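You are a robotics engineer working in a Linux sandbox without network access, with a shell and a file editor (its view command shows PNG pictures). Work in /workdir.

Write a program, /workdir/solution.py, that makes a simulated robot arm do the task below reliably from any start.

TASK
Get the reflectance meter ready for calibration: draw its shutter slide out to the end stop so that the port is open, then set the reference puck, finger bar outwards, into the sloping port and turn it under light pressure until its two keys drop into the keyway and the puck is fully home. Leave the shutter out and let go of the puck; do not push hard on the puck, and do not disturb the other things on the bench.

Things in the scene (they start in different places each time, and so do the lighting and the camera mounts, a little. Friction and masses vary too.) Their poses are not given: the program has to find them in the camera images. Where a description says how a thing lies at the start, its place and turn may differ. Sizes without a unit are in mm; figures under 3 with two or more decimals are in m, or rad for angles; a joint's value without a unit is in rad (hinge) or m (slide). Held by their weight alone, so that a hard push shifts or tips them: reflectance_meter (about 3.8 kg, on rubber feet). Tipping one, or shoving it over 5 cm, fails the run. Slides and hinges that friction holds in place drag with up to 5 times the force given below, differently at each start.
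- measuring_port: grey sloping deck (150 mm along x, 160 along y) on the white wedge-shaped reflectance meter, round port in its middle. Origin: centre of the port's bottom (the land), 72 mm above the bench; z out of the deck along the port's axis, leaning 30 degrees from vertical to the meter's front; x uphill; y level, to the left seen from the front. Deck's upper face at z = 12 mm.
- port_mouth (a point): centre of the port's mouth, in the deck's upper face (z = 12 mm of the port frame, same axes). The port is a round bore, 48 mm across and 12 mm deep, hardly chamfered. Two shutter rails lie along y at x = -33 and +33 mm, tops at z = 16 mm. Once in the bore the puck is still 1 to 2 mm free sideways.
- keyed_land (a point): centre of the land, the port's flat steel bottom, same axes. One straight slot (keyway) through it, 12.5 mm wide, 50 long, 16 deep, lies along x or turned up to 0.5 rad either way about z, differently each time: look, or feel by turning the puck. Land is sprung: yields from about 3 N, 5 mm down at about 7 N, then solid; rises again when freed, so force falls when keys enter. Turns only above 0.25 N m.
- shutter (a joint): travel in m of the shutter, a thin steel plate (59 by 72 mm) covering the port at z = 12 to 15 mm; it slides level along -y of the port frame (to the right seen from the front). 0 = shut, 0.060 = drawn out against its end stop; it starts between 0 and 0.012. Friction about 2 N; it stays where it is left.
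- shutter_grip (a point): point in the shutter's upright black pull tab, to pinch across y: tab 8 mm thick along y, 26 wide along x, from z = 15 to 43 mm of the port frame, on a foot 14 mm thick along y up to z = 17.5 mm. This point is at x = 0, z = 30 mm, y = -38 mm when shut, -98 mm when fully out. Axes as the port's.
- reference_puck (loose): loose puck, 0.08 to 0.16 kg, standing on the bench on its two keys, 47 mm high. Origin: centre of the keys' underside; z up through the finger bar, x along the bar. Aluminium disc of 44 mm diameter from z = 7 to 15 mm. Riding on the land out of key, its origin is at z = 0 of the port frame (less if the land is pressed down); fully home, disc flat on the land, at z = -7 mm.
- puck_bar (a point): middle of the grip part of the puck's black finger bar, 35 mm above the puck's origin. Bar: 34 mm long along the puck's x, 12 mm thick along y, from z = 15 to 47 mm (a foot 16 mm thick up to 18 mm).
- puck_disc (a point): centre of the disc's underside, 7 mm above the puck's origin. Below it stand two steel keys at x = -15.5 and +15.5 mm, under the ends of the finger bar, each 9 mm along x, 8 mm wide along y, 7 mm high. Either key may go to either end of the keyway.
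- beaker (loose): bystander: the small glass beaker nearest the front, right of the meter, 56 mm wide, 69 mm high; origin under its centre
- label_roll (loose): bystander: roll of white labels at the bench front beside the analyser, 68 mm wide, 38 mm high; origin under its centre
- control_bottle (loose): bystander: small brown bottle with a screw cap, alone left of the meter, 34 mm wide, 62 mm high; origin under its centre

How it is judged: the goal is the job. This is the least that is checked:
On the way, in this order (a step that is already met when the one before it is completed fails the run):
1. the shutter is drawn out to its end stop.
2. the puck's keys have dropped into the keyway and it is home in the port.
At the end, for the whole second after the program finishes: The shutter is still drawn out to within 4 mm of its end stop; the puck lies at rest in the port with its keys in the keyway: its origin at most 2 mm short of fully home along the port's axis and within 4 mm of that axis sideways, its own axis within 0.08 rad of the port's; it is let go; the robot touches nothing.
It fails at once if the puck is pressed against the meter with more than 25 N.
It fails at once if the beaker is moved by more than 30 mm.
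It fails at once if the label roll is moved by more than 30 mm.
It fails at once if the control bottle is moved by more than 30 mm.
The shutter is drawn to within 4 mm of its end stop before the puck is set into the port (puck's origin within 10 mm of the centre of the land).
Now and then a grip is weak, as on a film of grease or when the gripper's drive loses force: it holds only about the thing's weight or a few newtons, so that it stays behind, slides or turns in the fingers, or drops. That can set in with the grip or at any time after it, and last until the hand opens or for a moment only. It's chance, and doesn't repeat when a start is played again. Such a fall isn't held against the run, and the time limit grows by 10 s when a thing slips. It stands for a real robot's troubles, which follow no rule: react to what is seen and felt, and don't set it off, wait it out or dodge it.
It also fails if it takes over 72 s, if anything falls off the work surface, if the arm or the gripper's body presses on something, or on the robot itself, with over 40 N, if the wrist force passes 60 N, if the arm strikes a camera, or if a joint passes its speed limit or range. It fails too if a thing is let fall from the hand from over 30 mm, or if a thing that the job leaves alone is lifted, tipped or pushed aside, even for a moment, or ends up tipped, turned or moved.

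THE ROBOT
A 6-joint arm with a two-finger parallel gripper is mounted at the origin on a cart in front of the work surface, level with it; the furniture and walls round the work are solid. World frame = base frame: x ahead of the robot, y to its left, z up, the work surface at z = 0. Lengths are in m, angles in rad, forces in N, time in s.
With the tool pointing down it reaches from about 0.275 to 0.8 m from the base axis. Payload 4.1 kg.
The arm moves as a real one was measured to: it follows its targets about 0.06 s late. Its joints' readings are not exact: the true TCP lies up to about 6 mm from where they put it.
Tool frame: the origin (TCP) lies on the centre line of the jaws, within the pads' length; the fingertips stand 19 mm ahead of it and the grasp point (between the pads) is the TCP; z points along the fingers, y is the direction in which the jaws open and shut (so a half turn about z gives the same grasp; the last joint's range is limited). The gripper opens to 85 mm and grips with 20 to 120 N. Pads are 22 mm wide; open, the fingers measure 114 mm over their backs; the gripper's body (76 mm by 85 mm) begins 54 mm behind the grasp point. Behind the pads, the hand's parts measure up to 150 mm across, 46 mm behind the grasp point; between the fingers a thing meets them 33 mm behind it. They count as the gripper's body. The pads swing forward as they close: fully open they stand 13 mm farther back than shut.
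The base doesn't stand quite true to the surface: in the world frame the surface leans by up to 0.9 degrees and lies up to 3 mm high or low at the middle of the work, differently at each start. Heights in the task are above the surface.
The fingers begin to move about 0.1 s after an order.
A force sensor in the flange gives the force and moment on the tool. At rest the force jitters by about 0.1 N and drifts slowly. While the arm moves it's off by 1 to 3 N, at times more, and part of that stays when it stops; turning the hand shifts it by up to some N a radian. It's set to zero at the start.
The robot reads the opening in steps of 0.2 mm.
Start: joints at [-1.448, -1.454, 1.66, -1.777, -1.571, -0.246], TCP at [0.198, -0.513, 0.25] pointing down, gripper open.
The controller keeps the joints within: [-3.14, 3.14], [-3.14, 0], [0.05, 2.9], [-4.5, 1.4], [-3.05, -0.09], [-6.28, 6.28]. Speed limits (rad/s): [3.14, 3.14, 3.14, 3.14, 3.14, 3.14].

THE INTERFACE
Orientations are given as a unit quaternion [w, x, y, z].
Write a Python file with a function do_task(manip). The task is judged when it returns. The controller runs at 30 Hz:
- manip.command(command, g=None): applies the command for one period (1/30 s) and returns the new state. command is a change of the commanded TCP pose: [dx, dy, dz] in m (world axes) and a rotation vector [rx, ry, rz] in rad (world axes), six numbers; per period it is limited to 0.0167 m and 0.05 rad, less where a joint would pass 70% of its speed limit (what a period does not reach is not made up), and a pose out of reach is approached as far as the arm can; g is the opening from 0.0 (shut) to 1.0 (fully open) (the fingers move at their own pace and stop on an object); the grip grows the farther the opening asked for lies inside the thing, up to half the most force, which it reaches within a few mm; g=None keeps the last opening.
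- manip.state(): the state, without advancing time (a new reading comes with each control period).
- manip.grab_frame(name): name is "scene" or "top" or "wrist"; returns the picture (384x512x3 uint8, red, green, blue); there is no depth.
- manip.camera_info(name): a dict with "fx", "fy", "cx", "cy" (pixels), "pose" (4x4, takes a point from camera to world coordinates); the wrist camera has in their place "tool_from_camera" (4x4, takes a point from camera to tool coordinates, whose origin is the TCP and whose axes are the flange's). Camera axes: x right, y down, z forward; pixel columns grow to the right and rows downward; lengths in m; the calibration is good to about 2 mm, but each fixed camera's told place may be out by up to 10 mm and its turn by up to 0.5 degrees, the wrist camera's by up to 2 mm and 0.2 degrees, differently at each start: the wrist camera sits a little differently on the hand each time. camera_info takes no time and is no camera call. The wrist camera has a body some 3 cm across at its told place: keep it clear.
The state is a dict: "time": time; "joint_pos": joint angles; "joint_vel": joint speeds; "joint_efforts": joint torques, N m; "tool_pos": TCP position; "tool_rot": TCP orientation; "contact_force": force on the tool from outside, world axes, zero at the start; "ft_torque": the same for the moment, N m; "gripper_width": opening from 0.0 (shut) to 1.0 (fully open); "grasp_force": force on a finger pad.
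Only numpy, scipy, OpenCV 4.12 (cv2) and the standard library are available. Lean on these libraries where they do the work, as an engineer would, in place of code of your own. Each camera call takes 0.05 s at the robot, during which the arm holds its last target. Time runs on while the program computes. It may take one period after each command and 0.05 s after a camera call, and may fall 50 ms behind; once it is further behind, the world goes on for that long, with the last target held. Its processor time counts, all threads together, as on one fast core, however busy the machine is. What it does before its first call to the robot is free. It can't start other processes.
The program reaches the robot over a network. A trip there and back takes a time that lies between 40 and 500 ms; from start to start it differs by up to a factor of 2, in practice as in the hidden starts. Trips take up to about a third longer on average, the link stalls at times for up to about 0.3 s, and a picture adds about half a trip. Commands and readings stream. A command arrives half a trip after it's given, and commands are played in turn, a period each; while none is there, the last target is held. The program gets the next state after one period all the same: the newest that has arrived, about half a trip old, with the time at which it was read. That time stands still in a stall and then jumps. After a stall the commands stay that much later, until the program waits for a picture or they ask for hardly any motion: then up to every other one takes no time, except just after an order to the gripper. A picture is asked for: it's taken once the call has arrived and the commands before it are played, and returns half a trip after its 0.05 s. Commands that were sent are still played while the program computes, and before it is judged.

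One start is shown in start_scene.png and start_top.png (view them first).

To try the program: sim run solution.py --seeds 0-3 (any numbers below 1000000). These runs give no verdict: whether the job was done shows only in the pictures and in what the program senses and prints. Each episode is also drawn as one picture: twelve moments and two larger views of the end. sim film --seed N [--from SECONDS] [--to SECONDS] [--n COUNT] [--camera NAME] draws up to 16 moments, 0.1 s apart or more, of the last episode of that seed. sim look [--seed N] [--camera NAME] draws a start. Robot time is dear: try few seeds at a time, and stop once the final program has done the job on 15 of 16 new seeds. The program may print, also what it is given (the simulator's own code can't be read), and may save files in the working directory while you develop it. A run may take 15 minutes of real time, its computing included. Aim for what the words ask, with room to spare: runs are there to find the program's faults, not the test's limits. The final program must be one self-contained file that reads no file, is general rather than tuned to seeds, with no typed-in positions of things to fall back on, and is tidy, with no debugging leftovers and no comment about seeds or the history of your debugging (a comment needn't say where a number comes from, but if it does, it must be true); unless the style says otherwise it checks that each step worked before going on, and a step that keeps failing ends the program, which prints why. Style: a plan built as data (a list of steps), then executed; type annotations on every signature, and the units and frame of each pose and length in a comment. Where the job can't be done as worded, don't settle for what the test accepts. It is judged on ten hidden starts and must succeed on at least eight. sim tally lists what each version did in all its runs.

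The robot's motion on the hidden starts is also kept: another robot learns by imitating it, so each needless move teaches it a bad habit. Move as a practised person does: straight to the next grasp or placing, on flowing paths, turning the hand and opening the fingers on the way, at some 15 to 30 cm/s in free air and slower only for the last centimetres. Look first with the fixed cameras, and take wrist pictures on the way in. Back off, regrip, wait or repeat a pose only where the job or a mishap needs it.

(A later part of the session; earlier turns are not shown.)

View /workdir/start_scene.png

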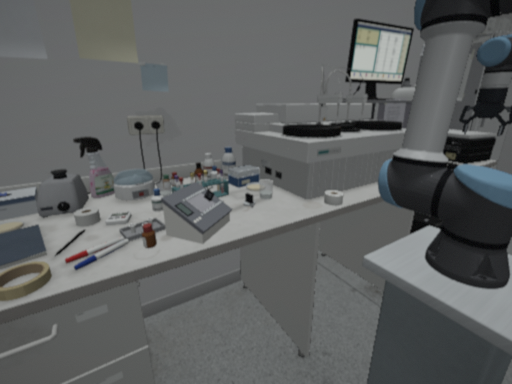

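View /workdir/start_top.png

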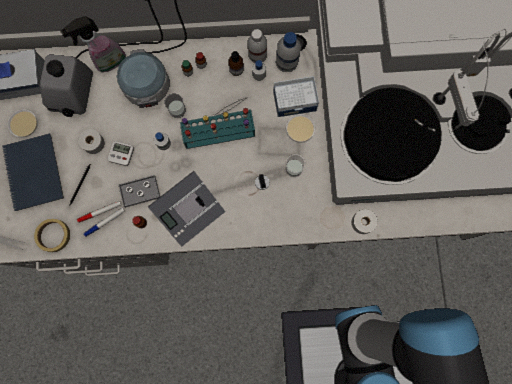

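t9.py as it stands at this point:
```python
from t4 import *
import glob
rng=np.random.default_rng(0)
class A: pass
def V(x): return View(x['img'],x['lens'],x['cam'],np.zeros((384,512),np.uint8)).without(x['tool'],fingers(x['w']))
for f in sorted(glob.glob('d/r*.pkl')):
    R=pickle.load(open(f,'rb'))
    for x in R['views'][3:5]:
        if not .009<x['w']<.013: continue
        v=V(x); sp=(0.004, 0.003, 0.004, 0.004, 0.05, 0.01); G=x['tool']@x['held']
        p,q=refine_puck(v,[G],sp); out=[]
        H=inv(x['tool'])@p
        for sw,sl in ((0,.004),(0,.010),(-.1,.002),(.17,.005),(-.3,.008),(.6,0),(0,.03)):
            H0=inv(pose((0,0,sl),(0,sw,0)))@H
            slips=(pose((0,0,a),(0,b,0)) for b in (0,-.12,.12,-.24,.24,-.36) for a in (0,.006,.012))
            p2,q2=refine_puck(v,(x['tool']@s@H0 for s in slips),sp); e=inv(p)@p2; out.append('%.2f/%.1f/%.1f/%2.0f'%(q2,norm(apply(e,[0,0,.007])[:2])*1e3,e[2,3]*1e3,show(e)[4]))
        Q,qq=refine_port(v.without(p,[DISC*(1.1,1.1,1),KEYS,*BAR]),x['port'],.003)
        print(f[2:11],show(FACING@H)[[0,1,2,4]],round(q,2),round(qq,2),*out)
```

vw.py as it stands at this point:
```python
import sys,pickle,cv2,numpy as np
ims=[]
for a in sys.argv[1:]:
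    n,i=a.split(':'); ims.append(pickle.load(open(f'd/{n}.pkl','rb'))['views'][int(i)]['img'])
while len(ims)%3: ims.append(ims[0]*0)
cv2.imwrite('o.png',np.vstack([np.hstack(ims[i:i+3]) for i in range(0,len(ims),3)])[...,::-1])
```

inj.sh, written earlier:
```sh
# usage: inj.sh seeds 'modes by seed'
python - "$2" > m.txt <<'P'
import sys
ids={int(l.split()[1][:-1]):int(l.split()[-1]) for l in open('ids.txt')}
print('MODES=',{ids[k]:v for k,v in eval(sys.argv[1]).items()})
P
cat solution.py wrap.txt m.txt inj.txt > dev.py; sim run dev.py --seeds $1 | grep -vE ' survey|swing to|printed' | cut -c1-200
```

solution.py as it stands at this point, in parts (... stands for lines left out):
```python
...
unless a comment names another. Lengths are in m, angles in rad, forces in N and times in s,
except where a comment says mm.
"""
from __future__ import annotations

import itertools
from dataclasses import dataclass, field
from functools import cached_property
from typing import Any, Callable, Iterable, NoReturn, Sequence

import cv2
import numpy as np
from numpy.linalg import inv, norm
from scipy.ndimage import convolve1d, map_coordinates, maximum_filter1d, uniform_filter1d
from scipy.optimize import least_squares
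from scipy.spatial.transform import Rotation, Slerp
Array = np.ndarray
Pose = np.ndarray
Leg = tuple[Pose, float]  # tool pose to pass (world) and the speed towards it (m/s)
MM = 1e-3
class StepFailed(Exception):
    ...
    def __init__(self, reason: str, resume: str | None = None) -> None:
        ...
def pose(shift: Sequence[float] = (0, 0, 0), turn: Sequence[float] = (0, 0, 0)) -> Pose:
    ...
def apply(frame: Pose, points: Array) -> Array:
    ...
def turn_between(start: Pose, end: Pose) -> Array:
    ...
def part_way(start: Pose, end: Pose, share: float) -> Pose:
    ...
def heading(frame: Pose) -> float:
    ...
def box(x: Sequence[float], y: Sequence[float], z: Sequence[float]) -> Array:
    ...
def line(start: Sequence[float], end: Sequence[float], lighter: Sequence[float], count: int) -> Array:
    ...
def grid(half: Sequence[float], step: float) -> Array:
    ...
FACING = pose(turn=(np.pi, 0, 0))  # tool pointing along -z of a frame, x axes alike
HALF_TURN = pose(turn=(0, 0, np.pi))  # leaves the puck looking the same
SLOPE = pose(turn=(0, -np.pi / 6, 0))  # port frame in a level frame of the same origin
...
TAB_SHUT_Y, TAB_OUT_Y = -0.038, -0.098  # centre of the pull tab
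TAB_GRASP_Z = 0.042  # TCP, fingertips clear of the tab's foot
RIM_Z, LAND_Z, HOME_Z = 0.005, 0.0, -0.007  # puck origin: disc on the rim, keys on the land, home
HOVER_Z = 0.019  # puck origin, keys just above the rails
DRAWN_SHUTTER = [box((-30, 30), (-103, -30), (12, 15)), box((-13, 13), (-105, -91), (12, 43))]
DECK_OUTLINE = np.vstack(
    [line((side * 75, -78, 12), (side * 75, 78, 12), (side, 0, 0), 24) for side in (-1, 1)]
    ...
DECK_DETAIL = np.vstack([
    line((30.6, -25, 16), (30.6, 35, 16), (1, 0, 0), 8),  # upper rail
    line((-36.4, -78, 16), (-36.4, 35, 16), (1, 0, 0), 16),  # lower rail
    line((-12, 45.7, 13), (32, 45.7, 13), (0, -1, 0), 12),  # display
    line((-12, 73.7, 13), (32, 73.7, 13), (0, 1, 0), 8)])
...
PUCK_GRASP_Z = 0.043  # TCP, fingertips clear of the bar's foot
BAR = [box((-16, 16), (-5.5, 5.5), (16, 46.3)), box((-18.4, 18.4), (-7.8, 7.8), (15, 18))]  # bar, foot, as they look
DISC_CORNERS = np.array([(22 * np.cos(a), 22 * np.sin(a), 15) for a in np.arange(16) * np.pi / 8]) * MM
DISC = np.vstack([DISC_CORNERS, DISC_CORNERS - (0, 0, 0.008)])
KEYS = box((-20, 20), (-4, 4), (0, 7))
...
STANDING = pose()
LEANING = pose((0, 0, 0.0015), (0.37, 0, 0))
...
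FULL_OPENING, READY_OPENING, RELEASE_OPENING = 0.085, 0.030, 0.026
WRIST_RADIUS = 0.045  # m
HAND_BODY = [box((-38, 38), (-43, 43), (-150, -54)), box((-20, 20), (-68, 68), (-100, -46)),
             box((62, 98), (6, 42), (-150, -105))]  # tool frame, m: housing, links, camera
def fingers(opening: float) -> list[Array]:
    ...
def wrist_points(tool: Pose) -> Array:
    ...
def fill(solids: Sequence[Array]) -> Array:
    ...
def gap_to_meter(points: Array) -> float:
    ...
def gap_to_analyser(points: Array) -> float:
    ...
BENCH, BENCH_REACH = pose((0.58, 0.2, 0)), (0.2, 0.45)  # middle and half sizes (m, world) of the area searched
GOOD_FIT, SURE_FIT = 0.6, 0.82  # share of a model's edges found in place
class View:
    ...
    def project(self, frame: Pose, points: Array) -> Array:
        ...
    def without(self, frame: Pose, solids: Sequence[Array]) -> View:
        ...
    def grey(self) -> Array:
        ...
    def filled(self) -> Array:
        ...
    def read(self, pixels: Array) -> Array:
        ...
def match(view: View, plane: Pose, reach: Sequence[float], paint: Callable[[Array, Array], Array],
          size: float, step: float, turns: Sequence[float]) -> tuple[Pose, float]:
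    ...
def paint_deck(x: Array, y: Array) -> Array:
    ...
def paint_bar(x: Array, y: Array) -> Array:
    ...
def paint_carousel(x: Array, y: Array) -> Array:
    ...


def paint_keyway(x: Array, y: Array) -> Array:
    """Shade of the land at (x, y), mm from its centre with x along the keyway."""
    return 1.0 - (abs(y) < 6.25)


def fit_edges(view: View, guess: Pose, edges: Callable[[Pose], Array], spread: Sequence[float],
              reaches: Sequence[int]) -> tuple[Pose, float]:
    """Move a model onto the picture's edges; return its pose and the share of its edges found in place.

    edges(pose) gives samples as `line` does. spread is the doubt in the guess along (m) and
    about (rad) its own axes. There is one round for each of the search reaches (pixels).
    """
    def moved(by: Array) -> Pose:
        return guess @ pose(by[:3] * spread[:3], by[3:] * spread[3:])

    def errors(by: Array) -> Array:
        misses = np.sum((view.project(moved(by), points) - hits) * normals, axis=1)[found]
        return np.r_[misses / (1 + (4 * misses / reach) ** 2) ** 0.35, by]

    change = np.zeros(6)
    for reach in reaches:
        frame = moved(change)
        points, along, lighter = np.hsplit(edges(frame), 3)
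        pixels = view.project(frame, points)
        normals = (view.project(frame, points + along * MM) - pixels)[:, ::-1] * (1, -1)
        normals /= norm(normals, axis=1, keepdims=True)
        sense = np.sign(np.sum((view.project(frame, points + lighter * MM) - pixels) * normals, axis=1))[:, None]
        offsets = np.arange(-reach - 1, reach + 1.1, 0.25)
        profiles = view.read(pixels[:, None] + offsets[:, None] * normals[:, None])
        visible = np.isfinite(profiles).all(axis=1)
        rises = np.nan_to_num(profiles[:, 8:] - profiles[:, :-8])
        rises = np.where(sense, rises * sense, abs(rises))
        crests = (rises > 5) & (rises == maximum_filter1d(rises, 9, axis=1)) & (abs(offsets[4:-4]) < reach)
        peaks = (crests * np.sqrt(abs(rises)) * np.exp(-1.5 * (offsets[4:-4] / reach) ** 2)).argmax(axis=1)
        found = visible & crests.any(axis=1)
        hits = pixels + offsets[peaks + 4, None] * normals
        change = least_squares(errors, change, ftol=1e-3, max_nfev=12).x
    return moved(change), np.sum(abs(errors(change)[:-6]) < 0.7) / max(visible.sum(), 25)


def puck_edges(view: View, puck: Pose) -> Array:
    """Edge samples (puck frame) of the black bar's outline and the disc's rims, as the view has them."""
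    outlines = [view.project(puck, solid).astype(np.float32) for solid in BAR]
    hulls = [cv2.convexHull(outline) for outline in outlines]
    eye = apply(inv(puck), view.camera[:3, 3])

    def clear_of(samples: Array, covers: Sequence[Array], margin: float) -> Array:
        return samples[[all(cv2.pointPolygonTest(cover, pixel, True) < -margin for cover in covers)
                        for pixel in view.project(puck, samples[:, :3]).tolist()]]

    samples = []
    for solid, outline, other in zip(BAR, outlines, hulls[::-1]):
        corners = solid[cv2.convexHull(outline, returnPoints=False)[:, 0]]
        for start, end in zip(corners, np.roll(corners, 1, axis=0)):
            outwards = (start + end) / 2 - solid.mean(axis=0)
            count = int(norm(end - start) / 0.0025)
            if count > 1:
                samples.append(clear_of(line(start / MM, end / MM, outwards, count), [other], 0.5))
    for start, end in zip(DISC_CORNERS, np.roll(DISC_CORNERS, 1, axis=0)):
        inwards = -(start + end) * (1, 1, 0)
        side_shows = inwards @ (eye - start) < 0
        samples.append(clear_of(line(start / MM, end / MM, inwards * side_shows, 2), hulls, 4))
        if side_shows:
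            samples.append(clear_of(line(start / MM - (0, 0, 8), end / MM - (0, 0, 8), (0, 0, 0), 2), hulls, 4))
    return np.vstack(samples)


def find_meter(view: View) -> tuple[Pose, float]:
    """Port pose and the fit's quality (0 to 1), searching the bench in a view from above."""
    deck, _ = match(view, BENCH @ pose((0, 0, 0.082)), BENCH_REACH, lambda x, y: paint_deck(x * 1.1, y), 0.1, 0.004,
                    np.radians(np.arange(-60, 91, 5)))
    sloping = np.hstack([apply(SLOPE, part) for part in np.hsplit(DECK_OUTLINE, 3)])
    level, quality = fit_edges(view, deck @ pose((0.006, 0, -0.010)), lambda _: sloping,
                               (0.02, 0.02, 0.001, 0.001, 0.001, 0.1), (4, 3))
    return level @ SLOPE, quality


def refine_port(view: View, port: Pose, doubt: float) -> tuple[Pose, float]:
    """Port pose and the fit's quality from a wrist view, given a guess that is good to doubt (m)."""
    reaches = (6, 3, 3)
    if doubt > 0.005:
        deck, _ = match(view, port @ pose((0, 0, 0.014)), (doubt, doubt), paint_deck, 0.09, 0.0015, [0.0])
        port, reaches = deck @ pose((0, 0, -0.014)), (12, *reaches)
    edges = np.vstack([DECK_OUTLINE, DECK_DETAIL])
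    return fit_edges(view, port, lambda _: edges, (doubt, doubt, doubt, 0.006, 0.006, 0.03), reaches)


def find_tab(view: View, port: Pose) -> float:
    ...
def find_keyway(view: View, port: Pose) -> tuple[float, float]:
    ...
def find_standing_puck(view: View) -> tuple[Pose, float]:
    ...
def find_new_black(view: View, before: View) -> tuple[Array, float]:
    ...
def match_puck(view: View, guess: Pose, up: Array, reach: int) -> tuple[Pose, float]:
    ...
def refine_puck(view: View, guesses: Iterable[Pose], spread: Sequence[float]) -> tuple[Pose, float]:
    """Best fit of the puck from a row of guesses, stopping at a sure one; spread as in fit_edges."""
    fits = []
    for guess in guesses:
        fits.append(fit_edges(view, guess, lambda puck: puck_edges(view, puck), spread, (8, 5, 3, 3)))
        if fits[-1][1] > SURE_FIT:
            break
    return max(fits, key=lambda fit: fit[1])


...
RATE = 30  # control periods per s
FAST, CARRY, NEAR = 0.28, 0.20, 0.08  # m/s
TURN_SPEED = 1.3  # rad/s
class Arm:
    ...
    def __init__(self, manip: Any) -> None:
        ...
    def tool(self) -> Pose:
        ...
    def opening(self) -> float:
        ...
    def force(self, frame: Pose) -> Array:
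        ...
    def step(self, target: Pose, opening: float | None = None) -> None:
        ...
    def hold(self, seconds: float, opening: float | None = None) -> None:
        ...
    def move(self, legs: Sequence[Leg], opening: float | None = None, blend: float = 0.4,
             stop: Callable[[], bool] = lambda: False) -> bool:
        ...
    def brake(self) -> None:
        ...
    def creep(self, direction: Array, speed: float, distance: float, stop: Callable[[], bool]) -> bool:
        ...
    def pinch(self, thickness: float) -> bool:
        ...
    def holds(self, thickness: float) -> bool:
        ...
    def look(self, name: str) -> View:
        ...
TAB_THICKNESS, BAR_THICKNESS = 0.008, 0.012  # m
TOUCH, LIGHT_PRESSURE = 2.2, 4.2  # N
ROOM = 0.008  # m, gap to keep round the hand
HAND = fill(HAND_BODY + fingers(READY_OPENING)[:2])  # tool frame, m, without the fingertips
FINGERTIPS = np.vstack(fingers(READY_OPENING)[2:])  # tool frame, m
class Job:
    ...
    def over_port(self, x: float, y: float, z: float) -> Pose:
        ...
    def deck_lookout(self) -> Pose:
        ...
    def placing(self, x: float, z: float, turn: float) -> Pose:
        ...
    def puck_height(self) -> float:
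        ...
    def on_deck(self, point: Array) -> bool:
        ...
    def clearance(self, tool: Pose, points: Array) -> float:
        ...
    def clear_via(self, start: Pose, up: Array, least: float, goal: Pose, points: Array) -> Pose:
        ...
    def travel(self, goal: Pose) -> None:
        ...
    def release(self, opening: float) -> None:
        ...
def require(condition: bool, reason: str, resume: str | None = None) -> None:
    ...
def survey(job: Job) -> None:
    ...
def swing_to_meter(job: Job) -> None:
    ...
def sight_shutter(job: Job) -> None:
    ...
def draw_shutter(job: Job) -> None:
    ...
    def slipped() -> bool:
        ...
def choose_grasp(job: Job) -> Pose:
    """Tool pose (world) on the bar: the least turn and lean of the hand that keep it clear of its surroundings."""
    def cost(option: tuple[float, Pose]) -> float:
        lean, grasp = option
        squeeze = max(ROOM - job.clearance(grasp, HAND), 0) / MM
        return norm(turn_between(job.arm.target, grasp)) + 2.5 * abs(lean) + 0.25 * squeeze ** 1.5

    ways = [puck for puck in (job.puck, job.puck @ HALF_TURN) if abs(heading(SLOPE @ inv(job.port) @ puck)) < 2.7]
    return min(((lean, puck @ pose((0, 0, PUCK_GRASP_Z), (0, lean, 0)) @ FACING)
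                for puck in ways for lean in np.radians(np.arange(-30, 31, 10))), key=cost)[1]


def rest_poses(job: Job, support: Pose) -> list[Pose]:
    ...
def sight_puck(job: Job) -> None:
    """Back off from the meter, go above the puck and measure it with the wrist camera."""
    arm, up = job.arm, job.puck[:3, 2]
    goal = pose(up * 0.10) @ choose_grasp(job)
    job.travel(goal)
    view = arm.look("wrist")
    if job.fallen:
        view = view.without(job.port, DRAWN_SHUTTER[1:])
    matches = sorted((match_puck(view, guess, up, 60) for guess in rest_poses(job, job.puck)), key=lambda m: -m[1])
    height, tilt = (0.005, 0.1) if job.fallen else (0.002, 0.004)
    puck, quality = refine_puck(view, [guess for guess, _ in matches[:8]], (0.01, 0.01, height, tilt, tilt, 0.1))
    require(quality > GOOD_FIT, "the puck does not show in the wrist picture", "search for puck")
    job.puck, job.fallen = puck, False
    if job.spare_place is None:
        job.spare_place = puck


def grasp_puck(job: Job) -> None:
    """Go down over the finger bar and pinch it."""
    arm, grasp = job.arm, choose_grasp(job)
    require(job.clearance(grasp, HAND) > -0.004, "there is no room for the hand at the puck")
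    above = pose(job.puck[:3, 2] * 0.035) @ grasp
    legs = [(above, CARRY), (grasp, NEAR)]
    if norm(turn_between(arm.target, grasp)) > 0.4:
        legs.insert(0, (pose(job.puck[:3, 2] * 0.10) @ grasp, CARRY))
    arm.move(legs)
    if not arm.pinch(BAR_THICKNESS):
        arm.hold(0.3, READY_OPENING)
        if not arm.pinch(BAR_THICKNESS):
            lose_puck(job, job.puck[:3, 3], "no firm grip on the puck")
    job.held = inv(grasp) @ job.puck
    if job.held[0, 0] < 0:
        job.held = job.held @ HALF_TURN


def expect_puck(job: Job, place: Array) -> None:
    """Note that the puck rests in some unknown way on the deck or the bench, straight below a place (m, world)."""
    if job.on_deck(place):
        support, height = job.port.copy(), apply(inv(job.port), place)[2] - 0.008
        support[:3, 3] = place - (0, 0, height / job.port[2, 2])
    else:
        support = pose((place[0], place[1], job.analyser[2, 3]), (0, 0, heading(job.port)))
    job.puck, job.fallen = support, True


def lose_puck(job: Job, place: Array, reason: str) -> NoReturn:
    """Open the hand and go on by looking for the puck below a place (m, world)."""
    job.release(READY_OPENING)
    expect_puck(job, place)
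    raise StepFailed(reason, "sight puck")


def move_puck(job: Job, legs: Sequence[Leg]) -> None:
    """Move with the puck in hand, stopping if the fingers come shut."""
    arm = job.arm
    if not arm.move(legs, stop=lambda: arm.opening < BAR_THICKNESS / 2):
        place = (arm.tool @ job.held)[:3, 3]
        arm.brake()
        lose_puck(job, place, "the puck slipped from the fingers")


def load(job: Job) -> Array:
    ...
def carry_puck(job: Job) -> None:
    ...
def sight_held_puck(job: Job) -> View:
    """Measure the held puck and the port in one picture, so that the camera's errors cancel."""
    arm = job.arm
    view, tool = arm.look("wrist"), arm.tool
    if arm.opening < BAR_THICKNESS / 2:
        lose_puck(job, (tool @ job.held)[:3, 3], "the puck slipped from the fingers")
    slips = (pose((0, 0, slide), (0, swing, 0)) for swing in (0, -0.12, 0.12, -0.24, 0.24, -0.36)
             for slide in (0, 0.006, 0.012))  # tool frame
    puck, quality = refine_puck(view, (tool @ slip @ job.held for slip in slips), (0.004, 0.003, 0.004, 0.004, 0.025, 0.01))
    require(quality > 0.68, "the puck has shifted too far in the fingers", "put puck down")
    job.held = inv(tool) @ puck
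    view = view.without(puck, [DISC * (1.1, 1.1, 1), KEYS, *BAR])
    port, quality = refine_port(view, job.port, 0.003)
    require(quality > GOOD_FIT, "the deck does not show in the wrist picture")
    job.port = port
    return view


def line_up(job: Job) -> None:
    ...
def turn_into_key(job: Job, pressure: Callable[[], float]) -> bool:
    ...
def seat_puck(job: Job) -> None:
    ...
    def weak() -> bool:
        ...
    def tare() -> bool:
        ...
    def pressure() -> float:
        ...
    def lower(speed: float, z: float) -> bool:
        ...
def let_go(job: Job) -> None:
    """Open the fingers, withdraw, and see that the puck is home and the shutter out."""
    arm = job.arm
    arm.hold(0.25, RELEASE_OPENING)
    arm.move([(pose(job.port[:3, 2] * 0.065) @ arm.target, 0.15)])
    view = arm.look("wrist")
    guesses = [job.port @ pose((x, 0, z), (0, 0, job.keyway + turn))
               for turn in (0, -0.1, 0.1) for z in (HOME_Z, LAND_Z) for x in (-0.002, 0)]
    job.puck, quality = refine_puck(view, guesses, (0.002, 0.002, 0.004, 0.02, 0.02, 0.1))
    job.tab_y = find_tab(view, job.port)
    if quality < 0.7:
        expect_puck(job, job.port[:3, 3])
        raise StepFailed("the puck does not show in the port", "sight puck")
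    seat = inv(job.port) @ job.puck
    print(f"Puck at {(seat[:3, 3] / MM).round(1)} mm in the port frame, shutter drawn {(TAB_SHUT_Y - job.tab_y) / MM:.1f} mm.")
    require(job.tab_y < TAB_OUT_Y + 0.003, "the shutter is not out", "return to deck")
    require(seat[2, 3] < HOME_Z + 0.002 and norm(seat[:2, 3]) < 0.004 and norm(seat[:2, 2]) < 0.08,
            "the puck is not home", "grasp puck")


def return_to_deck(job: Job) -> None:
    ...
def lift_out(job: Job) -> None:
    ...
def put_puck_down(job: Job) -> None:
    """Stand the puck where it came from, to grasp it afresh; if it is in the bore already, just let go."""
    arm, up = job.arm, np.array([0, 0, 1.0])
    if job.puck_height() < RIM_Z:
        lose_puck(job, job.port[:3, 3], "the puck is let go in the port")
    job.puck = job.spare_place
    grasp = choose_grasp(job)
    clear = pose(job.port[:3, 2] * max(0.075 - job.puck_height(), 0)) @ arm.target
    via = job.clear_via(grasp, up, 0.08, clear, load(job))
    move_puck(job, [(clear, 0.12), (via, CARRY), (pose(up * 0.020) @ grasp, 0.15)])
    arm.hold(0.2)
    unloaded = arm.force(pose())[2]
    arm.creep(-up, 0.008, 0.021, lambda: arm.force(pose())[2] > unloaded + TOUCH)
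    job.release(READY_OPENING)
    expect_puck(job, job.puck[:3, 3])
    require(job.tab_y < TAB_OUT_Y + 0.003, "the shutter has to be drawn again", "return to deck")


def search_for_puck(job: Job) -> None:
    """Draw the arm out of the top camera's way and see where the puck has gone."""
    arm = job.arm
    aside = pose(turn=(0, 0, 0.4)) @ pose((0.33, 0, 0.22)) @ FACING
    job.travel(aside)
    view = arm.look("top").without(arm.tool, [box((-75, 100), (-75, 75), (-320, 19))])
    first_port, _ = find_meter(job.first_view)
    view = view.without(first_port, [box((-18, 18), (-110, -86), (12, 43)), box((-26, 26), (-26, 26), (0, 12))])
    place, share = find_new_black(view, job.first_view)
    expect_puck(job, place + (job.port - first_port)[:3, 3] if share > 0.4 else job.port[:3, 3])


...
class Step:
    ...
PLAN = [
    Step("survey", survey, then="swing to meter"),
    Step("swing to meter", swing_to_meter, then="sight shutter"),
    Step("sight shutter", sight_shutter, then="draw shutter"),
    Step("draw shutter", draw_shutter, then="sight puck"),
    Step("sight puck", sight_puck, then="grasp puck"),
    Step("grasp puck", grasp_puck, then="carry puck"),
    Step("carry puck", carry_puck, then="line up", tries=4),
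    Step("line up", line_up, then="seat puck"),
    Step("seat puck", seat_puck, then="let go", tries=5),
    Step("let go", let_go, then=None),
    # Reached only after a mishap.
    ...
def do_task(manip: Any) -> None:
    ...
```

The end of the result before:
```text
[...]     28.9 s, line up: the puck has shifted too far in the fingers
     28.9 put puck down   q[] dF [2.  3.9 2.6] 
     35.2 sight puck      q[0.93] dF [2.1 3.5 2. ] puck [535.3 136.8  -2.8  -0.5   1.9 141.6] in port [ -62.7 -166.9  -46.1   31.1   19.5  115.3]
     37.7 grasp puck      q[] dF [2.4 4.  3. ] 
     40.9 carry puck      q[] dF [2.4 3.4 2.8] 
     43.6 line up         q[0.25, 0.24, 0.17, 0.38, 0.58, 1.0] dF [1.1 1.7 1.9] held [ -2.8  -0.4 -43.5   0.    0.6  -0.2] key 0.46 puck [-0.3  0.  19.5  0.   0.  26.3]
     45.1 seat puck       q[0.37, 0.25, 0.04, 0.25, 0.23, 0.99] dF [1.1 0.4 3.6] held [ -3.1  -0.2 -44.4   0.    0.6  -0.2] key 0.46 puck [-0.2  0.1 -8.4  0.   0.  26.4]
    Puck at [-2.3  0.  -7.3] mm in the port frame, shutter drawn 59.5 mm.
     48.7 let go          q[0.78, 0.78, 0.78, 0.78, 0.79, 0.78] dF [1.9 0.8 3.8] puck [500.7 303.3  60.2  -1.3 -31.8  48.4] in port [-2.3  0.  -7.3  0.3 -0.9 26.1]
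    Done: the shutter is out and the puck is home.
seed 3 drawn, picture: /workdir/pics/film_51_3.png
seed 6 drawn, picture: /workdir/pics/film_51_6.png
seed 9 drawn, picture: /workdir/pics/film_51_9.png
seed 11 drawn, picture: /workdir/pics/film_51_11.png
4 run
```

```bash
cd /workdir; python - <<'E'
s=open('solution.py').read()
s=s.replace('''def puck_edges(view: View, puck: Pose) -> Array:
    """Edge samples (puck frame) of the black bar's outline and the disc's rims, as the view has them."""''','''def puck_edges(view: View, puck: Pose, rims: bool = True) -> Array:
    """Edge samples (puck frame) of the black bar's outline and perhaps the disc's rims, as the view has them."""''')
s=s.replace("    for start, end in zip(DISC_CORNERS, np.roll(DISC_CORNERS, 1, axis=0)):","    for start, end in zip(DISC_CORNERS, np.roll(DISC_CORNERS, 1, axis=0)) if rims else ():")
s=s.replace('''        fits.append(fit_edges(view, guess, lambda puck: puck_edges(view, puck), spread, (8, 5, 3, 3)))
''','''        rounds = [(12, False), (6, False), (4, True), (3, True), (3, True)]  # the two rims are easily mixed up
        fits.append(fit_edges(view, guess, [(reach, partial(puck_edges, view, rims=rims)) for reach, rims in rounds], spread))
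''')
s=s.replace("import cached_property","import cached_property, partial")
s=s.replace('''def fit_edges(view: View, guess: Pose, edges: Callable[[Pose], Array], spread: Sequence[float],
              reaches: Sequence[int]) -> tuple[Pose, float]:''','''def fit_edges(view: View, guess: Pose, rounds: Sequence[tuple[int, Callable[[Pose], Array]]],
              spread: Sequence[float]) -> tuple[Pose, float]:''')
s=s.replace('''    edges(pose) gives samples as `line` does. spread is the doubt in the guess along (m) and
    about (rad) its own axes. There is one round for each of the search reaches (pixels).
''','''    Each round has a search reach (pixels) and a function that gives, for a pose, edge samples
    as `line` does. spread is the doubt in the guess along (m) and about (rad) its own axes.
''')
s=s.replace("    for reach in reaches:\n        frame","    for reach, edges in rounds:\n        frame")
s=s.replace('''pose((0.006, 0, -0.010)), lambda _: sloping,
                               (0.02, 0.02, 0.001, 0.001, 0.001, 0.1), (4, 3))''','''pose((0.006, 0, -0.010)), [(reach, lambda _: sloping) for reach in (4, 3)],
                               (0.02, 0.02, 0.001, 0.001, 0.001, 0.1))''')
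s=s.replace("fit_edges(view, port, lambda _: edges, (doubt, doubt, doubt, 0.006, 0.006, 0.03), reaches)","fit_edges(view, port, [(reach, lambda _: edges) for reach in reaches], (doubt, doubt, doubt, 0.006, 0.006, 0.03))")
# heading memory
a=s.index("def expect_puck"); b=s.index("def move_puck")
s=s[:a]+'''def expect_puck(job: Job, last: Pose) -> None:
    """Note that the puck rests in some unknown way on the deck or the bench, straight below a pose (world)."""
    place = last[:3, 3]
    if job.on_deck(place):
        support = job.port @ pose(turn=(0, 0, heading(inv(job.port) @ last)))
        support[:3, 3] = place - (0, 0, (apply(inv(job.port), place)[2] - 0.008) / job.port[2, 2])
    else:
        support = pose((place[0], place[1], job.analyser[2, 3]), (0, 0, heading(last)))
    job.puck, job.fallen = support, True


def lose_puck(job: Job, last: Pose, reason: str) -> NoReturn:
    """Open the hand and go on by looking for the puck below a pose (world)."""
    job.release(READY_OPENING)
    expect_puck(job, last)
    raise StepFailed(reason, "sight puck")


'''+s[b:]
s=s.replace('lose_puck(job, job.puck[:3, 3], ','lose_puck(job, job.puck, ')
s=s.replace('''        place = (arm.tool @ job.held)[:3, 3]
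        arm.brake()
        lose_puck(job, place,''','''        last = arm.tool @ job.held
        arm.brake()
        lose_puck(job, last,''')
s=s.replace("lose_puck(job, (tool @ job.held)[:3, 3],","lose_puck(job, tool @ job.held,")
s=s.replace("        expect_puck(job, job.port[:3, 3])","        expect_puck(job, guesses[0])")
s=s.replace('lose_puck(job, job.port[:3, 3], ','lose_puck(job, arm.tool @ job.held, ')
s=s.replace("expect_puck(job, job.puck[:3, 3])","expect_puck(job, job.puck)")
s=s.replace("expect_puck(job, place + (job.port - first_port)[:3, 3] if share > 0.4 else job.port[:3, 3])","expect_puck(job, pose(place - first_port[:3, 3]) @ job.port if share > 0.4 else job.port)")
s=s.replace('''    height, tilt = (0.005, 0.1) if job.fallen else (0.002, 0.004)
    puck, quality = refine_puck(view, [guess for guess, _ in matches[:8]], (0.01, 0.01, height, tilt, tilt, 0.1))
''','''    guesses = [guess for guess, _ in matches[:6]]
    puck, quality = refine_puck(view, guesses, (0.01, 0.01, 0.002, 0.004, 0.004, 0.1))
    if job.fallen and quality < SURE_FIT:
        puck, quality = refine_puck(view, guesses, (0.01, 0.01, 0.008, 0.15, 0.15, 0.1))
''')
open('solution.py','w').write(s)
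E
python t9.py | cut -c1-190; python t7.py | tail -12; python vw.py r271829_1:4 r250468_2:5 r271829_1:3
```

View /workdir/o.png

```text
r248967_0 [ -0.59   0.35 -42.5    1.63] 0.86 0.82 0.90/0.3/1.3/ 1 0.85/0.6/2.6/ 1 0.86/0.2/-0.2/-1 0.88/0.2/1.7/ 2 0.88/0.6/1.7/ 0 0.56/9.1/-11.9/20 0.62/1.2/13.5/18
r248967_0 [  0.01   0.37 -41.48   1.08] 0.93 0.76 0.93/0.3/1.4/ 1 0.93/0.5/2.1/ 1 0.88/0.4/0.2/-1 0.90/0.6/3.9/ 4 0.93/0.5/1.5/ 1 0.48/15.8/0.5/41 0.75/0.9/13.7/22
r248967_1 [ -0.66   0.4  -42.92   1.68] 0.93 0.82 0.93/0.4/1.3/ 0 0.90/0.7/2.6/ 1 0.86/0.5/0.2/-2 0.88/0.2/1.5/ 2 0.93/0.6/1.5/-0 0.51/8.8/-11.1/20 0.39/2.2/15.4/ 5
r248967_1 [ -0.04   0.43 -41.97   0.99] 0.95 0.75 0.98/0.1/0.6/ 1 0.93/0.7/2.6/ 2 0.86/0.4/0.1/-2 0.83/0.6/4.0/ 5 0.95/0.4/1.2/ 0 0.62/3.7/2.0/20 0.67/3.0/11.4/ 6
r250468_1 [ -1.25  -0.27 -44.44   1.24] 0.81 1.0 0.84/0.1/-0.2/-0 0.84/0.1/-0.2/-0 0.83/0.3/-0.1/-2 0.86/0.6/-1.1/ 1 0.83/0.5/1.2/-0 0.55/7.4/-8.0/19 0.61/1.9/17.7/23
r250468_2 [ -3.1   -0.36 -43.16   0.9 ] 0.75 1.0 0.76/0.3/2.4/ 3 0.76/0.3/2.5/ 3 0.76/0.6/0.1/ 3 0.75/0.3/1.7/ 2 0.75/0.1/-0.2/-1 0.64/5.4/-1.6/20 0.65/0.8/13.0/24
r258760_0 [ 20.65  -0.18 -41.75 -28.5 ] 0.84 0.99 0.84/0.0/0.0/ 0 0.84/0.0/0.0/ 0 0.84/0.1/-0.3/-1 0.84/0.5/-0.4/ 0 0.82/0.2/-0.2/-0 0.45/12.4/-2.4/20 0.61/1.9/6.8/12
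r258760_0 [ 20.43  -0.11 -42.24 -28.4 ] 0.92 0.73 0.90/0.1/-0.0/ 0 0.89/0.2/0.3/ 0 0.90/0.3/0.0/-1 0.85/1.1/0.1/ 3 0.85/0.9/0.4/-1 0.45/11.4/-1.7/19 0.67/2.6/5.4/ 7
r258760_1 [ -0.42  -0.02 -45.71   0.33] 0.85 0.82 0.83/0.1/0.3/ 0 0.87/0.2/0.9/ 1 0.89/0.5/-0.7/-3 0.84/1.1/0.8/ 6 0.89/0.5/0.6/-1 0.47/8.3/-10.8/17 0.44/2.8/17.1/ 7
r258760_1 [ -0.59   0.04 -45.99   0.53] 0.87 0.82 0.91/0.1/0.8/ 2 0.89/0.3/1.7/ 2 0.83/0.5/-0.3/-2 0.89/0.6/1.1/ 4 0.91/0.4/1.1/-0 0.48/16.6/-6.4/38 0.41/4.9/23.4/ 9
r264837_0 [  0.17   0.13 -45.47  -0.21] 0.85 0.78 0.83/0.1/-0.6/-0 0.83/0.1/-0.6/-0 0.83/0.5/-1.1/-3 0.85/0.6/-1.2/ 0 0.82/1.2/-0.7/-5 0.55/9.0/-10.5/20 0.37/2.0/12.5/ 3
r264837_0 [ -0.     0.23 -45.85  -0.17] 0.93 0.81 0.93/0.1/0.5/ 0 0.93/0.5/1.7/ 1 0.91/0.2/-0.5/-2 0.84/0.5/1.1/ 4 0.93/0.4/0.9/-0 0.49/8.2/-9.2/19 0.66/3.3/11.5/ 6
r265793_0 [  0.07   1.   -42.66   1.36] 0.8 0.95 0.86/0.2/1.4/ 1 0.86/0.2/1.4/ 1 0.86/0.1/0.9/ 1 0.84/0.2/1.7/ 2 0.85/0.6/1.4/-0 0.56/8.0/-9.5/19 0.42/3.0/18.1/ 7
r265793_0 [  0.54   0.82 -41.49   1.13] 0.91 0.85 0.91/0.0/0.4/ 1 0.95/0.3/1.4/ 1 0.89/0.3/-0.1/-1 0.88/0.7/0.1/ 4 0.96/0.3/0.9/-0 0.52/7.6/-9.0/18 0.42/2.5/16.6/ 7
r271138_0 [ -0.15   0.99 -43.98   0.44] 0.8 0.89 0.83/0.5/-1.4/ 0 0.82/0.5/0.2/ 2 0.83/0.3/-0.6/ 0 0.85/0.2/-1.5/-2 0.82/0.2/0.1/-1 0.56/17.6/-2.5/42 0.41/2.8/14.3/ 2
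r271138_0 [ -0.13   0.99 -43.79   0.56] 0.91 0.95 0.93/0.3/1.1/ 1 0.93/0.7/2.5/ 1 0.87/0.4/0.0/-2 0.86/0.5/1.3/ 4 0.91/0.4/0.8/-0 0.45/8.1/-9.5/19 0.40/2.7/16.8/ 6
r271829_0 [ -1.26  -0.33 -45.48   2.17] 0.89 0.98 0.86/0.2/1.2/ 1 0.86/0.2/1.2/ 1 0.82/0.2/-0.5/-2 0.83/0.2/0.8/ 2 0.83/0.5/1.2/-0 0.43/7.8/-9.7/20 0.21/2.3/16.8/-14
r271829_0 [ -0.76  -0.27 -45.55   0.61] 0.93 0.95 0.96/0.1/0.5/ 1 0.96/0.5/1.8/ 1 0.93/0.2/-0.3/-1 0.86/0.4/1.2/ 4 0.96/0.4/0.9/-0 0.51/9.2/-11.0/22 0.19/1.8/14.0/ 7
r271829_1 [-21.59  -0.73 -36.36  32.19] 0.28 0.72 0.24/7.6/-7.3/-10 0.24/2.9/3.2/-15 0.25/6.5/-8.6/-8 0.24/1.6/-2.4/-2 0.24/3.6/1.8/-18 0.16/12.2/2.4/21 0.12/10.6/19.2/14
r279448_0 [ -0.38  -0.2  -42.48   1.36] 0.88 0.97 0.93/0.1/0.9/ 1 0.88/0.5/2.0/ 1 0.84/0.5/0.2/-1 0.90/0.3/1.8/ 2 0.91/0.6/1.3/-0 0.48/14.8/-0.5/39 0.30/1.4/13.4/ 6
r279448_0 [  0.2   -0.2  -41.9    0.54] 0.95 0.92 0.93/0.2/1.0/ 1 0.93/0.6/2.2/ 1 0.91/0.4/0.2/-1 0.90/0.4/0.9/ 3 0.95/0.4/1.3/ 0 0.51/8.2/-9.4/20 0.83/0.8/11.7/24
r279448_1 [ -0.99  -0.56 -46.4    1.58] 0.89 0.97 0.89/0.0/0.4/ 1 0.89/0.2/1.3/ 1 0.91/0.1/0.3/ 1 0.91/0.2/0.6/ 1 0.83/0.3/0.1/-1 0.46/16.0/-8.0/36 0.41/2.0/15.2/ 6
r286550_0 [  7.27  -0.14 -39.99  -7.5 ] 0.94 0.99 0.94/0.2/0.8/ 1 0.92/0.4/1.3/ 1 0.94/0.3/0.3/-1 0.85/0.3/2.0/ 3 0.94/0.4/1.0/ 0 0.48/21.1/4.9/55 0.60/0.8/13.5/26
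r286550_0 [  7.75  -0.2  -39.7   -8.56] 0.85 0.97 0.88/0.1/0.5/ 1 0.85/0.3/1.1/ 1 0.85/0.6/0.0/-2 0.88/0.1/0.9/ 2 0.88/0.5/0.7/-0 0.52/21.7/6.3/57 0.51/2.6/9.6/10
r286920_0 [  0.3    1.71 -42.32   0.45] 0.82 0.94 0.83/0.9/-0.7/ 2 0.82/0.4/1.5/ 1 0.82/0.2/0.8/ 1 0.85/0.2/1.4/ 1 0.85/0.4/2.2/ 2 0.49/8.1/-9.5/18 0.39/2.7/17.0/ 7
r286920_0 [  0.05   1.7  -42.     1.29] 0.93 0.97 0.93/0.2/0.9/ 1 0.88/0.5/2.1/ 1 0.91/0.7/0.6/-2 0.90/0.3/1.5/ 3 0.93/0.5/1.3/-0 0.56/8.1/-9.0/21 0.43/2.5/16.7/ 7
r295759_0 [ -0.42   0.33 -42.15   2.26] 0.9 0.9 0.85/0.4/1.6/ 1 0.83/1.0/3.7/ 2 0.88/0.2/1.1/ 1 0.86/0.4/2.2/ 2 0.85/0.9/2.3/-0 0.52/16.4/2.2/43 0.32/1.1/12.5/ 7
r295759_0 [  0.53   0.31 -41.87   0.15] 0.93 0.82 0.93/0.0/0.2/ 1 0.91/0.6/2.3/ 1 0.84/0.6/-0.5/-3 0.83/0.5/3.5/ 4 0.82/0.8/-1.2/-5 0.63/9.6/-8.8/27 0.41/2.6/16.6/ 6
r296404_0 [ -2.66  -0.73 -46.8    2.85] 0.82 0.97 0.83/0.1/0.7/ 0 0.86/0.4/1.6/ 1 0.83/0.2/0.3/ 1 0.83/0.2/0.8/ 2 0.83/0.1/1.6/ 2 0.36/15.6/-6.1/37 0.55/1.0/13.4/18
r296404_0 [ -2.91  -0.7  -47.13   3.03] 0.89 0.95 0.93/0.1/0.6/ 1 0.93/0.2/1.5/ 1 0.84/0.3/0.3/-1 0.89/0.7/0.2/ 4 0.93/0.4/1.2/ 0 0.36/14.2/-6.5/35 0.30/1.9/15.8/ 8
r298040_0 [ -0.13   1.58 -43.77   1.07] 0.85 1.0 0.84/0.3/0.9/ 0 0.88/0.4/1.8/ 1 0.89/0.4/-0.8/ 0 0.86/0.2/0.8/ 2 0.83/0.6/1.2/-1 0.43/8.1/-9.4/19 0.49/2.1/13.4/14
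r298040_0 [ -0.23   1.65 -44.02   1.06] 0.89 0.84 0.91/0.1/0.5/ 0 0.93/0.4/1.5/ 1 0.91/0.3/0.2/-1 0.84/0.6/0.5/ 3 0.91/0.5/1.2/-0 0.51/8.6/-10.3/21 0.47/3.0/17.7/ 7
r298040_1 [ 14.14   1.57 -41.12 -18.54] 0.87 1.0 0.87/0.2/0.1/ 1 0.87/0.0/0.4/ 1 0.84/0.5/-0.0/-1 0.83/2.6/-1.0/ 5 0.82/1.1/0.4/-2 0.44/12.9/-7.9/17 0.57/2.5/7.8/10
r298040_1 [ 13.82   1.69 -41.67 -18.3 ] 0.95 0.72 0.95/0.2/0.3/ 0 0.93/0.2/0.4/ 0 0.95/0.4/0.2/-1 0.89/0.5/0.8/ 3 0.93/1.1/0.6/-2 0.44/11.0/-5.5/18 0.59/1.8/6.4/ 9
r250468 [ 0.8  3.3 -0.2  0.   0.   0.8] 0.16 0.04 0.08 [-1.6  5.4 -1.2  2.2  2.5  2.1] 0.17 0.06 0.27 | end [-2.  0. -7.  0. -0.] 0.0
r258760 [ 6.8  1.6 -0.3 -0.1 -0.  -3.2] 0.9 0.87 0.03 [ 6.7  1.5 -1.5 -0.4 -0.1 -3.1] 0.9 0.85 0.09 | end [-2.4 -0.2 -7.3  0.1 -0.1] 0.86
r264837 [ 3.2 -3.6 -1.5 -0.1 -0.  -2.8] 0.93 0.79 0.07 [ 2.6 -3.7 -6.6 -1.1 -2.2 -2.4] 0.93 0.88 0.09 | end [-2.4  0.3 -7.3 -0.1 -0.4] 0.91
r265793 [ 3.2 -3.3 -1.  -0.  -0.   1.8] 0.95 0.98 0.03 [ 3.  -3.3 -2.2 -0.2 -0.6  1.8] 0.95 0.98 0.09 | end [-2.8  0.1 -6.8  0.4 -0.5] 0.91
r271138 [ 1.2  5.2  0.4  0.1 -0.   5.7] 0.92 0.94 0.02 [ 1.4  5.4  0.6  0.6 -0.3  5.5] 0.88 0.92 0.08 | end [-2.3 -0.6 -7.1 -0.1 -0.7] 0.92
r271829 [ 2.6 -4.3  0.6  0.  -0.  -2. ] 0.92 0.9 0.03 [ 2.7 -4.3  1.4  0.1  0.4 -2. ] 0.92 0.9 0.09 | end [-2.1 -0.6 -7.2 -0.1 -0.5] 0.88
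r279448 [-1.5 -4.7  1.3  0.  -0.1  2.4] 0.93 0.83 0.02 [-1.1 -4.6  0.8  0.1 -1.6  2.4] 0.93 0.88 0.08 | end [-3.   0.3 -7.7  0.5 -0.4] 0.9
r286550 [ 0.5  7.   0.8  0.  -0.  -4.7] 0.9 0.96 0.02 [ 0.8  7.   1.2  0.1 -0.5 -4.7] 0.9 0.96 0.08 | end [-2.8  0.  -7.6  0.3 -0.4] 0.86
r286920 [ 5.8  1.  -2.3  0.  -0.   6.4] 0.94 0.94 0.02 [ 5.6  1.2 -4.3 -0.  -1.   6.4] 0.91 0.99 0.08 | end [-2.2 -0.1 -7.2  0.3 -0.5] 0.89
r295759 [-4.  -2.9 -0.2  0.  -0.   5.2] 0.92 0.89 0.03 [-3.8 -2.8 -1.   0.1 -1.   5.2] 0.92 0.9 0.08 | end [-2.9  0.1 -7.4  0.4 -0.3] 0.85
r296404 [ 1.7  3.7  0.3 -0.1 -0.   4. ] 0.93 0.89 0.03 [ 1.4  3.5 -2.5 -1.1 -1.1  4.2] 0.92 0.9 0.08 | end [-2.2 -0.3 -7.3  0.  -0.5] 0.88
r298040 [ 0.2 -3.4  0.5  0.1 -0.  -0.3] 0.93 0.91 0.03 [ 0.2 -3.2  1.2  0.6  0.4 -0.4] 0.93 0.9 0.08 | end [-3.   0.2 -7.9  0.5 -0.6] 0.95
```

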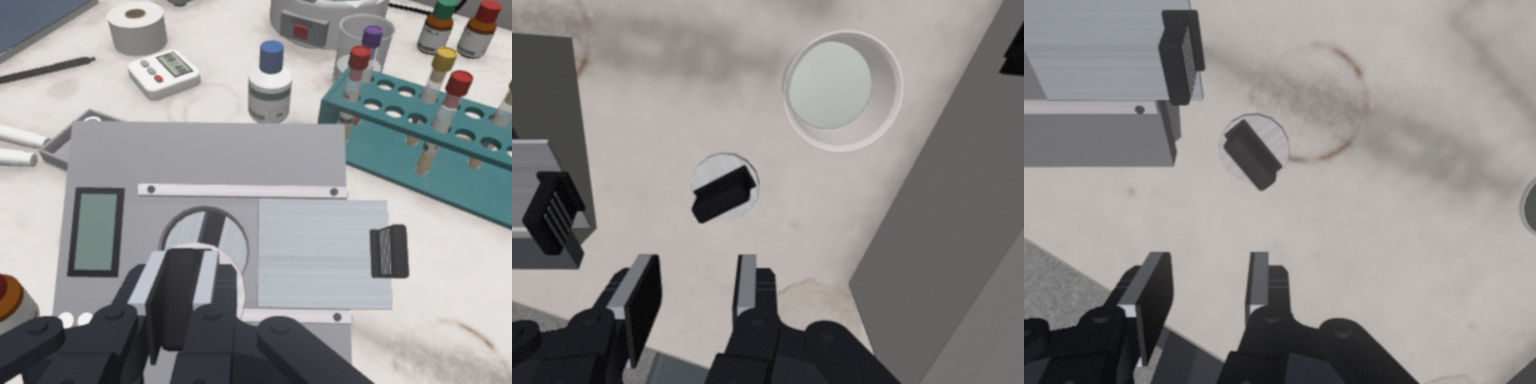

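```bash
cd /workdir; python - <<'E'
s=open('solution.py').read()
s=s.replace('''for puck in ways for lean in np.radians(np.arange(-30, 31, 10))), key=cost)[1]''','''for puck in ways for lean in leans), key=cost)[1]''')
s=s.replace('''    ways = [puck''','''    leans = np.radians([-10, 0, 10, 20, 30])  # farther back, the fingers would hide the disc from the camera
    ways = [puck''')
s=s.replace('''    return max(fits, key=lambda fit: fit[1])''','''    return fits[np.argmax([quality - 0.01 * rank for rank, (_, quality) in enumerate(fits)])]''')
s=s.replace("from a row of guesses, stopping","from guesses, likeliest first, stopping")
open('solution.py','w').write(s)
E
sh inj.sh 2,7,8,10 "{2:('drop','draw shutter',50,8,.06),7:('drop','carry puck',34,6,.016),8:('drop','carry puck',36,6,.016),10:('drop','line up',14,6,.016)}"
```

```text
seed 2: ran (22.92 s, 0.23 s of it while the program computed)
  peaks (forces smoothed over 0.04 s; joint_speed as a share of its limit): {'wrist_N': 18.16, 'joint_speed': 0.39}
      4.1 sight shutter   q[0.97] dF [0. 0. 0.] 
    inject at 5.9833 [491.47 334.22 108.36]
    rec r267100_0
      4.3 draw shutter    q[] dF [3.4 9.4 9.3] 
    6.5 s, draw shutter: the shutter did not reach its end stop
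      6.5 return to deck  q[] dF [ 4.1  9.8 16.6] 
      7.5 sight shutter   q[0.99] dF [0. 0. 0.] 
      7.7 draw shutter    q[] dF [ 1.9 18.   7.9] 
     11.0 sight puck      q[0.91] dF [1.2 1.3 1.9] puck [461.8 236.9   0.1  -0.   -0.1 170.4] in port [-111.8 -121.1  -17.3   38.4   11.3  141.8]
     12.5 grasp puck      q[] dF [ 1.3  2.6 14.4] 
     14.0 carry puck      q[] dF [3.  2.8 3.3] 
     15.4 line up         q[0.94, 0.98] dF [0.9 0.9 0.9] held [ -8.2   0.1 -44.7  -0.   10.9  -0.2] key -0.14 puck [-0.3 -0.  19.5 -0.   0.  -8. ]
     16.5 seat puck       q[0.67, 0.65, 0.22, 0.72, 0.86, 0.99] dF [0.9 0.9 3.2] held [-15.1   0.2 -48.8  -0.   17.1  -0.1] key -0.14 puck [-0.1  0.  -9.7 -0.   0.  -8. ]
    Puck at [-2.2 -0.7 -7.7] mm in the port frame, shutter drawn 60.5 mm.
     20.2 let go          q[0.9] dF [1.6 1.3 3.6] puck [495.1 384.4  63.2   8.5 -29.5  15.9] in port [-2.2 -0.7 -7.7  0.1 -0.3 -7.9]
    Done: the shutter is out and the puck is home.
seed 7: ran (24.92 s, 1.11 s of it while the program computed)
  peaks (forces smoothed over 0.04 s; joint_speed as a share of its limit): {'wrist_N': 13.25, 'joint_speed': 0.43}
      4.3 sight shutter   q[0.95] dF [0. 0. 0.] 
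      4.5 draw shutter    q[] dF [ 3.6 13.4  4.9] 
      8.2 sight puck      q[0.92] dF [4.3 1.7 2.1] puck [440.3 303.6   0.2  -0.1  -0.1 135.6] in port [-161.3  -53.1    7.    28.6   20.2  105.6]
     10.3 grasp puck      q[] dF [ 4.1  0.8 11.1] 
    inject at 13.125 [450.11 322.45 113.88]
     12.0 carry puck      q[] dF [4.2 2.3 4.8] 
    rec r271138_1
     13.8 line up         q[] dF [0.1 0.2 0.2] held [ -0.   0. -43.   0.   0.   0.] key 0.00 puck [-20.   0.  55.   0.   0.   0.]
    14.4 s, line up: the puck slipped from the fingers
     14.4 sight puck      q[0.31, 0.35, 0.21, 0.27, 0.2, 0.23] dF [1.7 0.7 1.4] puck [503.  395.9  58.2   6.9 -29.7  26.5] in port [-47.4   0.2   8.   -0.   -0.   -0. ]
    15.5 s, sight puck: the puck does not show in the wrist picture
     15.5 search for puck q[1.0] dF [2.5 1.9 2.3] 
     17.5 sight puck      q[0.45, 0.33, 0.38, 0.52, 0.24, 0.28] dF [1.7 1.8 1.7] puck [543.1 416.2  84.4   6.9 -29.7  26.5] in port [ 4.7 -0.   8.   0.  -0.  -0. ]
    19.4 s, sight puck: the puck does not show in the wrist picture
     19.4 search for puck q[1.0] dF [3.1 2.5 1.6] 
     21.5 sight puck      q[0.39, 0.39, 0.37, 0.52, 0.31, 0.31] dF [2.  1.6 1.7] puck [543.1 416.2  84.4   6.9 -29.7  26.5] in port [ 4.7 -0.   8.   0.  -0.  -0. ]
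    23.3 s, sight puck: the puck does not show in the wrist picture
    Giving up: 'sight puck' failed 3 times.
seed 8: ran (20.52 s, 0.82 s of it while the program computed)
  peaks (forces smoothed over 0.04 s; joint_speed as a share of its limit): {'wrist_N': 14.71, 'joint_speed': 0.52}
      4.3 sight shutter   q[0.94] dF [0. 0. 0.] 
      4.6 draw shutter    q[] dF [ 4.1 15.3  4.9] 
      8.3 sight puck      q[0.99] dF [1.8 2.  2. ] puck [463.  138.4  -1.1  -0.1  -0.1  41.8] in port [-234.3 -215.2   48.9    1.1   29.7    3.4]
     10.0 grasp puck      q[] dF [1.1 0.7 1.2] 
    inject at 12.8667 [460.73 222.79 115.83]
    rec r265793_1
     11.7 carry puck      q[] dF [2.  2.8 3.4] 
    13.8 s, carry puck: the puck slipped from the fingers
     13.8 sight puck      q[0.44, 0.41, 0.35, 0.39, 0.43, 0.38] dF [0.9 1.6 2.3] puck [470.7 351.2   0.    0.    0.   39.4] in port [-113.5  -53.   -17.7    0.6   29.7    1. ]
    15.2 s, sight puck: the puck does not show in the wrist picture
     15.2 search for puck q[0.85] dF [2.5 1.2 2.3] 
     17.1 sight puck      q[0.42, 0.61, 0.41, 0.47, 0.58, 0.45] dF [3.5 2.1 3.1] puck [ 424.1  346.3  -13.4  -24.   -45.9 -165.6] in port [-154.4  -27.9   -9.7   71.5   41.9  133.5]
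     18.8 grasp puck      q[] dF [0. 0. 0.] 
    18.8 s, grasp puck: there is no room for the hand at the puck
     18.8 grasp puck      q[] dF [0. 0. 0.] 
    18.8 s, grasp puck: there is no room for the hand at the puck
     18.8 grasp puck      q[] dF [0. 0. 0.] 
    18.8 s, grasp puck: there is no room for the hand at the puck
    Giving up: 'grasp puck' failed 3 times.
seed 10: stopped at 18.69 s: the force at the wrist passed 60 N (18.69 s, 0.87 s of it while the program computed)
  peaks (forces smoothed over 0.04 s; joint_speed as a share of its limit): {'wrist_N': 60.01, 'joint_speed': 0.4}
      4.3 sight shutter   q[0.96] dF [0. 0. 0.] 
      4.6 draw shutter    q[] dF [ 3.  18.2  9.2] 
      8.6 sight puck      q[0.97] dF [ 2.1 18.5  7.8] puck [551.5 170.4  -2.2  -0.1   0.  176.3] in port [-115.5 -225.2  -22.5   39.1    9.5  146.5]
     10.2 grasp puck      q[] dF [1.4 1.3 2.9] 
     11.8 carry puck      q[] dF [2.1 4.  3.7] 
    inject at 15.0917 [483.63 388.05 144.34]
     13.9 line up         q[0.29, 0.28, 0.18, 0.26, 0.54, 0.94] dF [1.  1.3 1.2] held [ -1.4   1.6 -43.9   0.    1.   -0.2] key -0.28 puck [ -0.2  -0.1  20.3  -0.    0.  -16. ]
    rec r286920_1
     15.4 seat puck       q[0.49, 0.45, 0.5, 0.0, 0.04, 0.42] dF [0. 0. 0.] held [ -1.4   1.6 -43.9   0.    1.   -0.2] key -0.28 puck [  0.    0.1  19.1   0.   -0.  -16. ]
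    15.7 s, seat puck: the puck has shifted too far in the fingers
     15.7 put puck down   q[] dF [17.6  2.2 42. ] 
seed 2 drawn, picture: /workdir/pics/film_55_2.png
seed 7 drawn, picture: /workdir/pics/film_55_7.png
seed 8 drawn, picture: /workdir/pics/film_55_8.png
seed 10 drawn, picture: /workdir/pics/film_55_10.png
4 run
```

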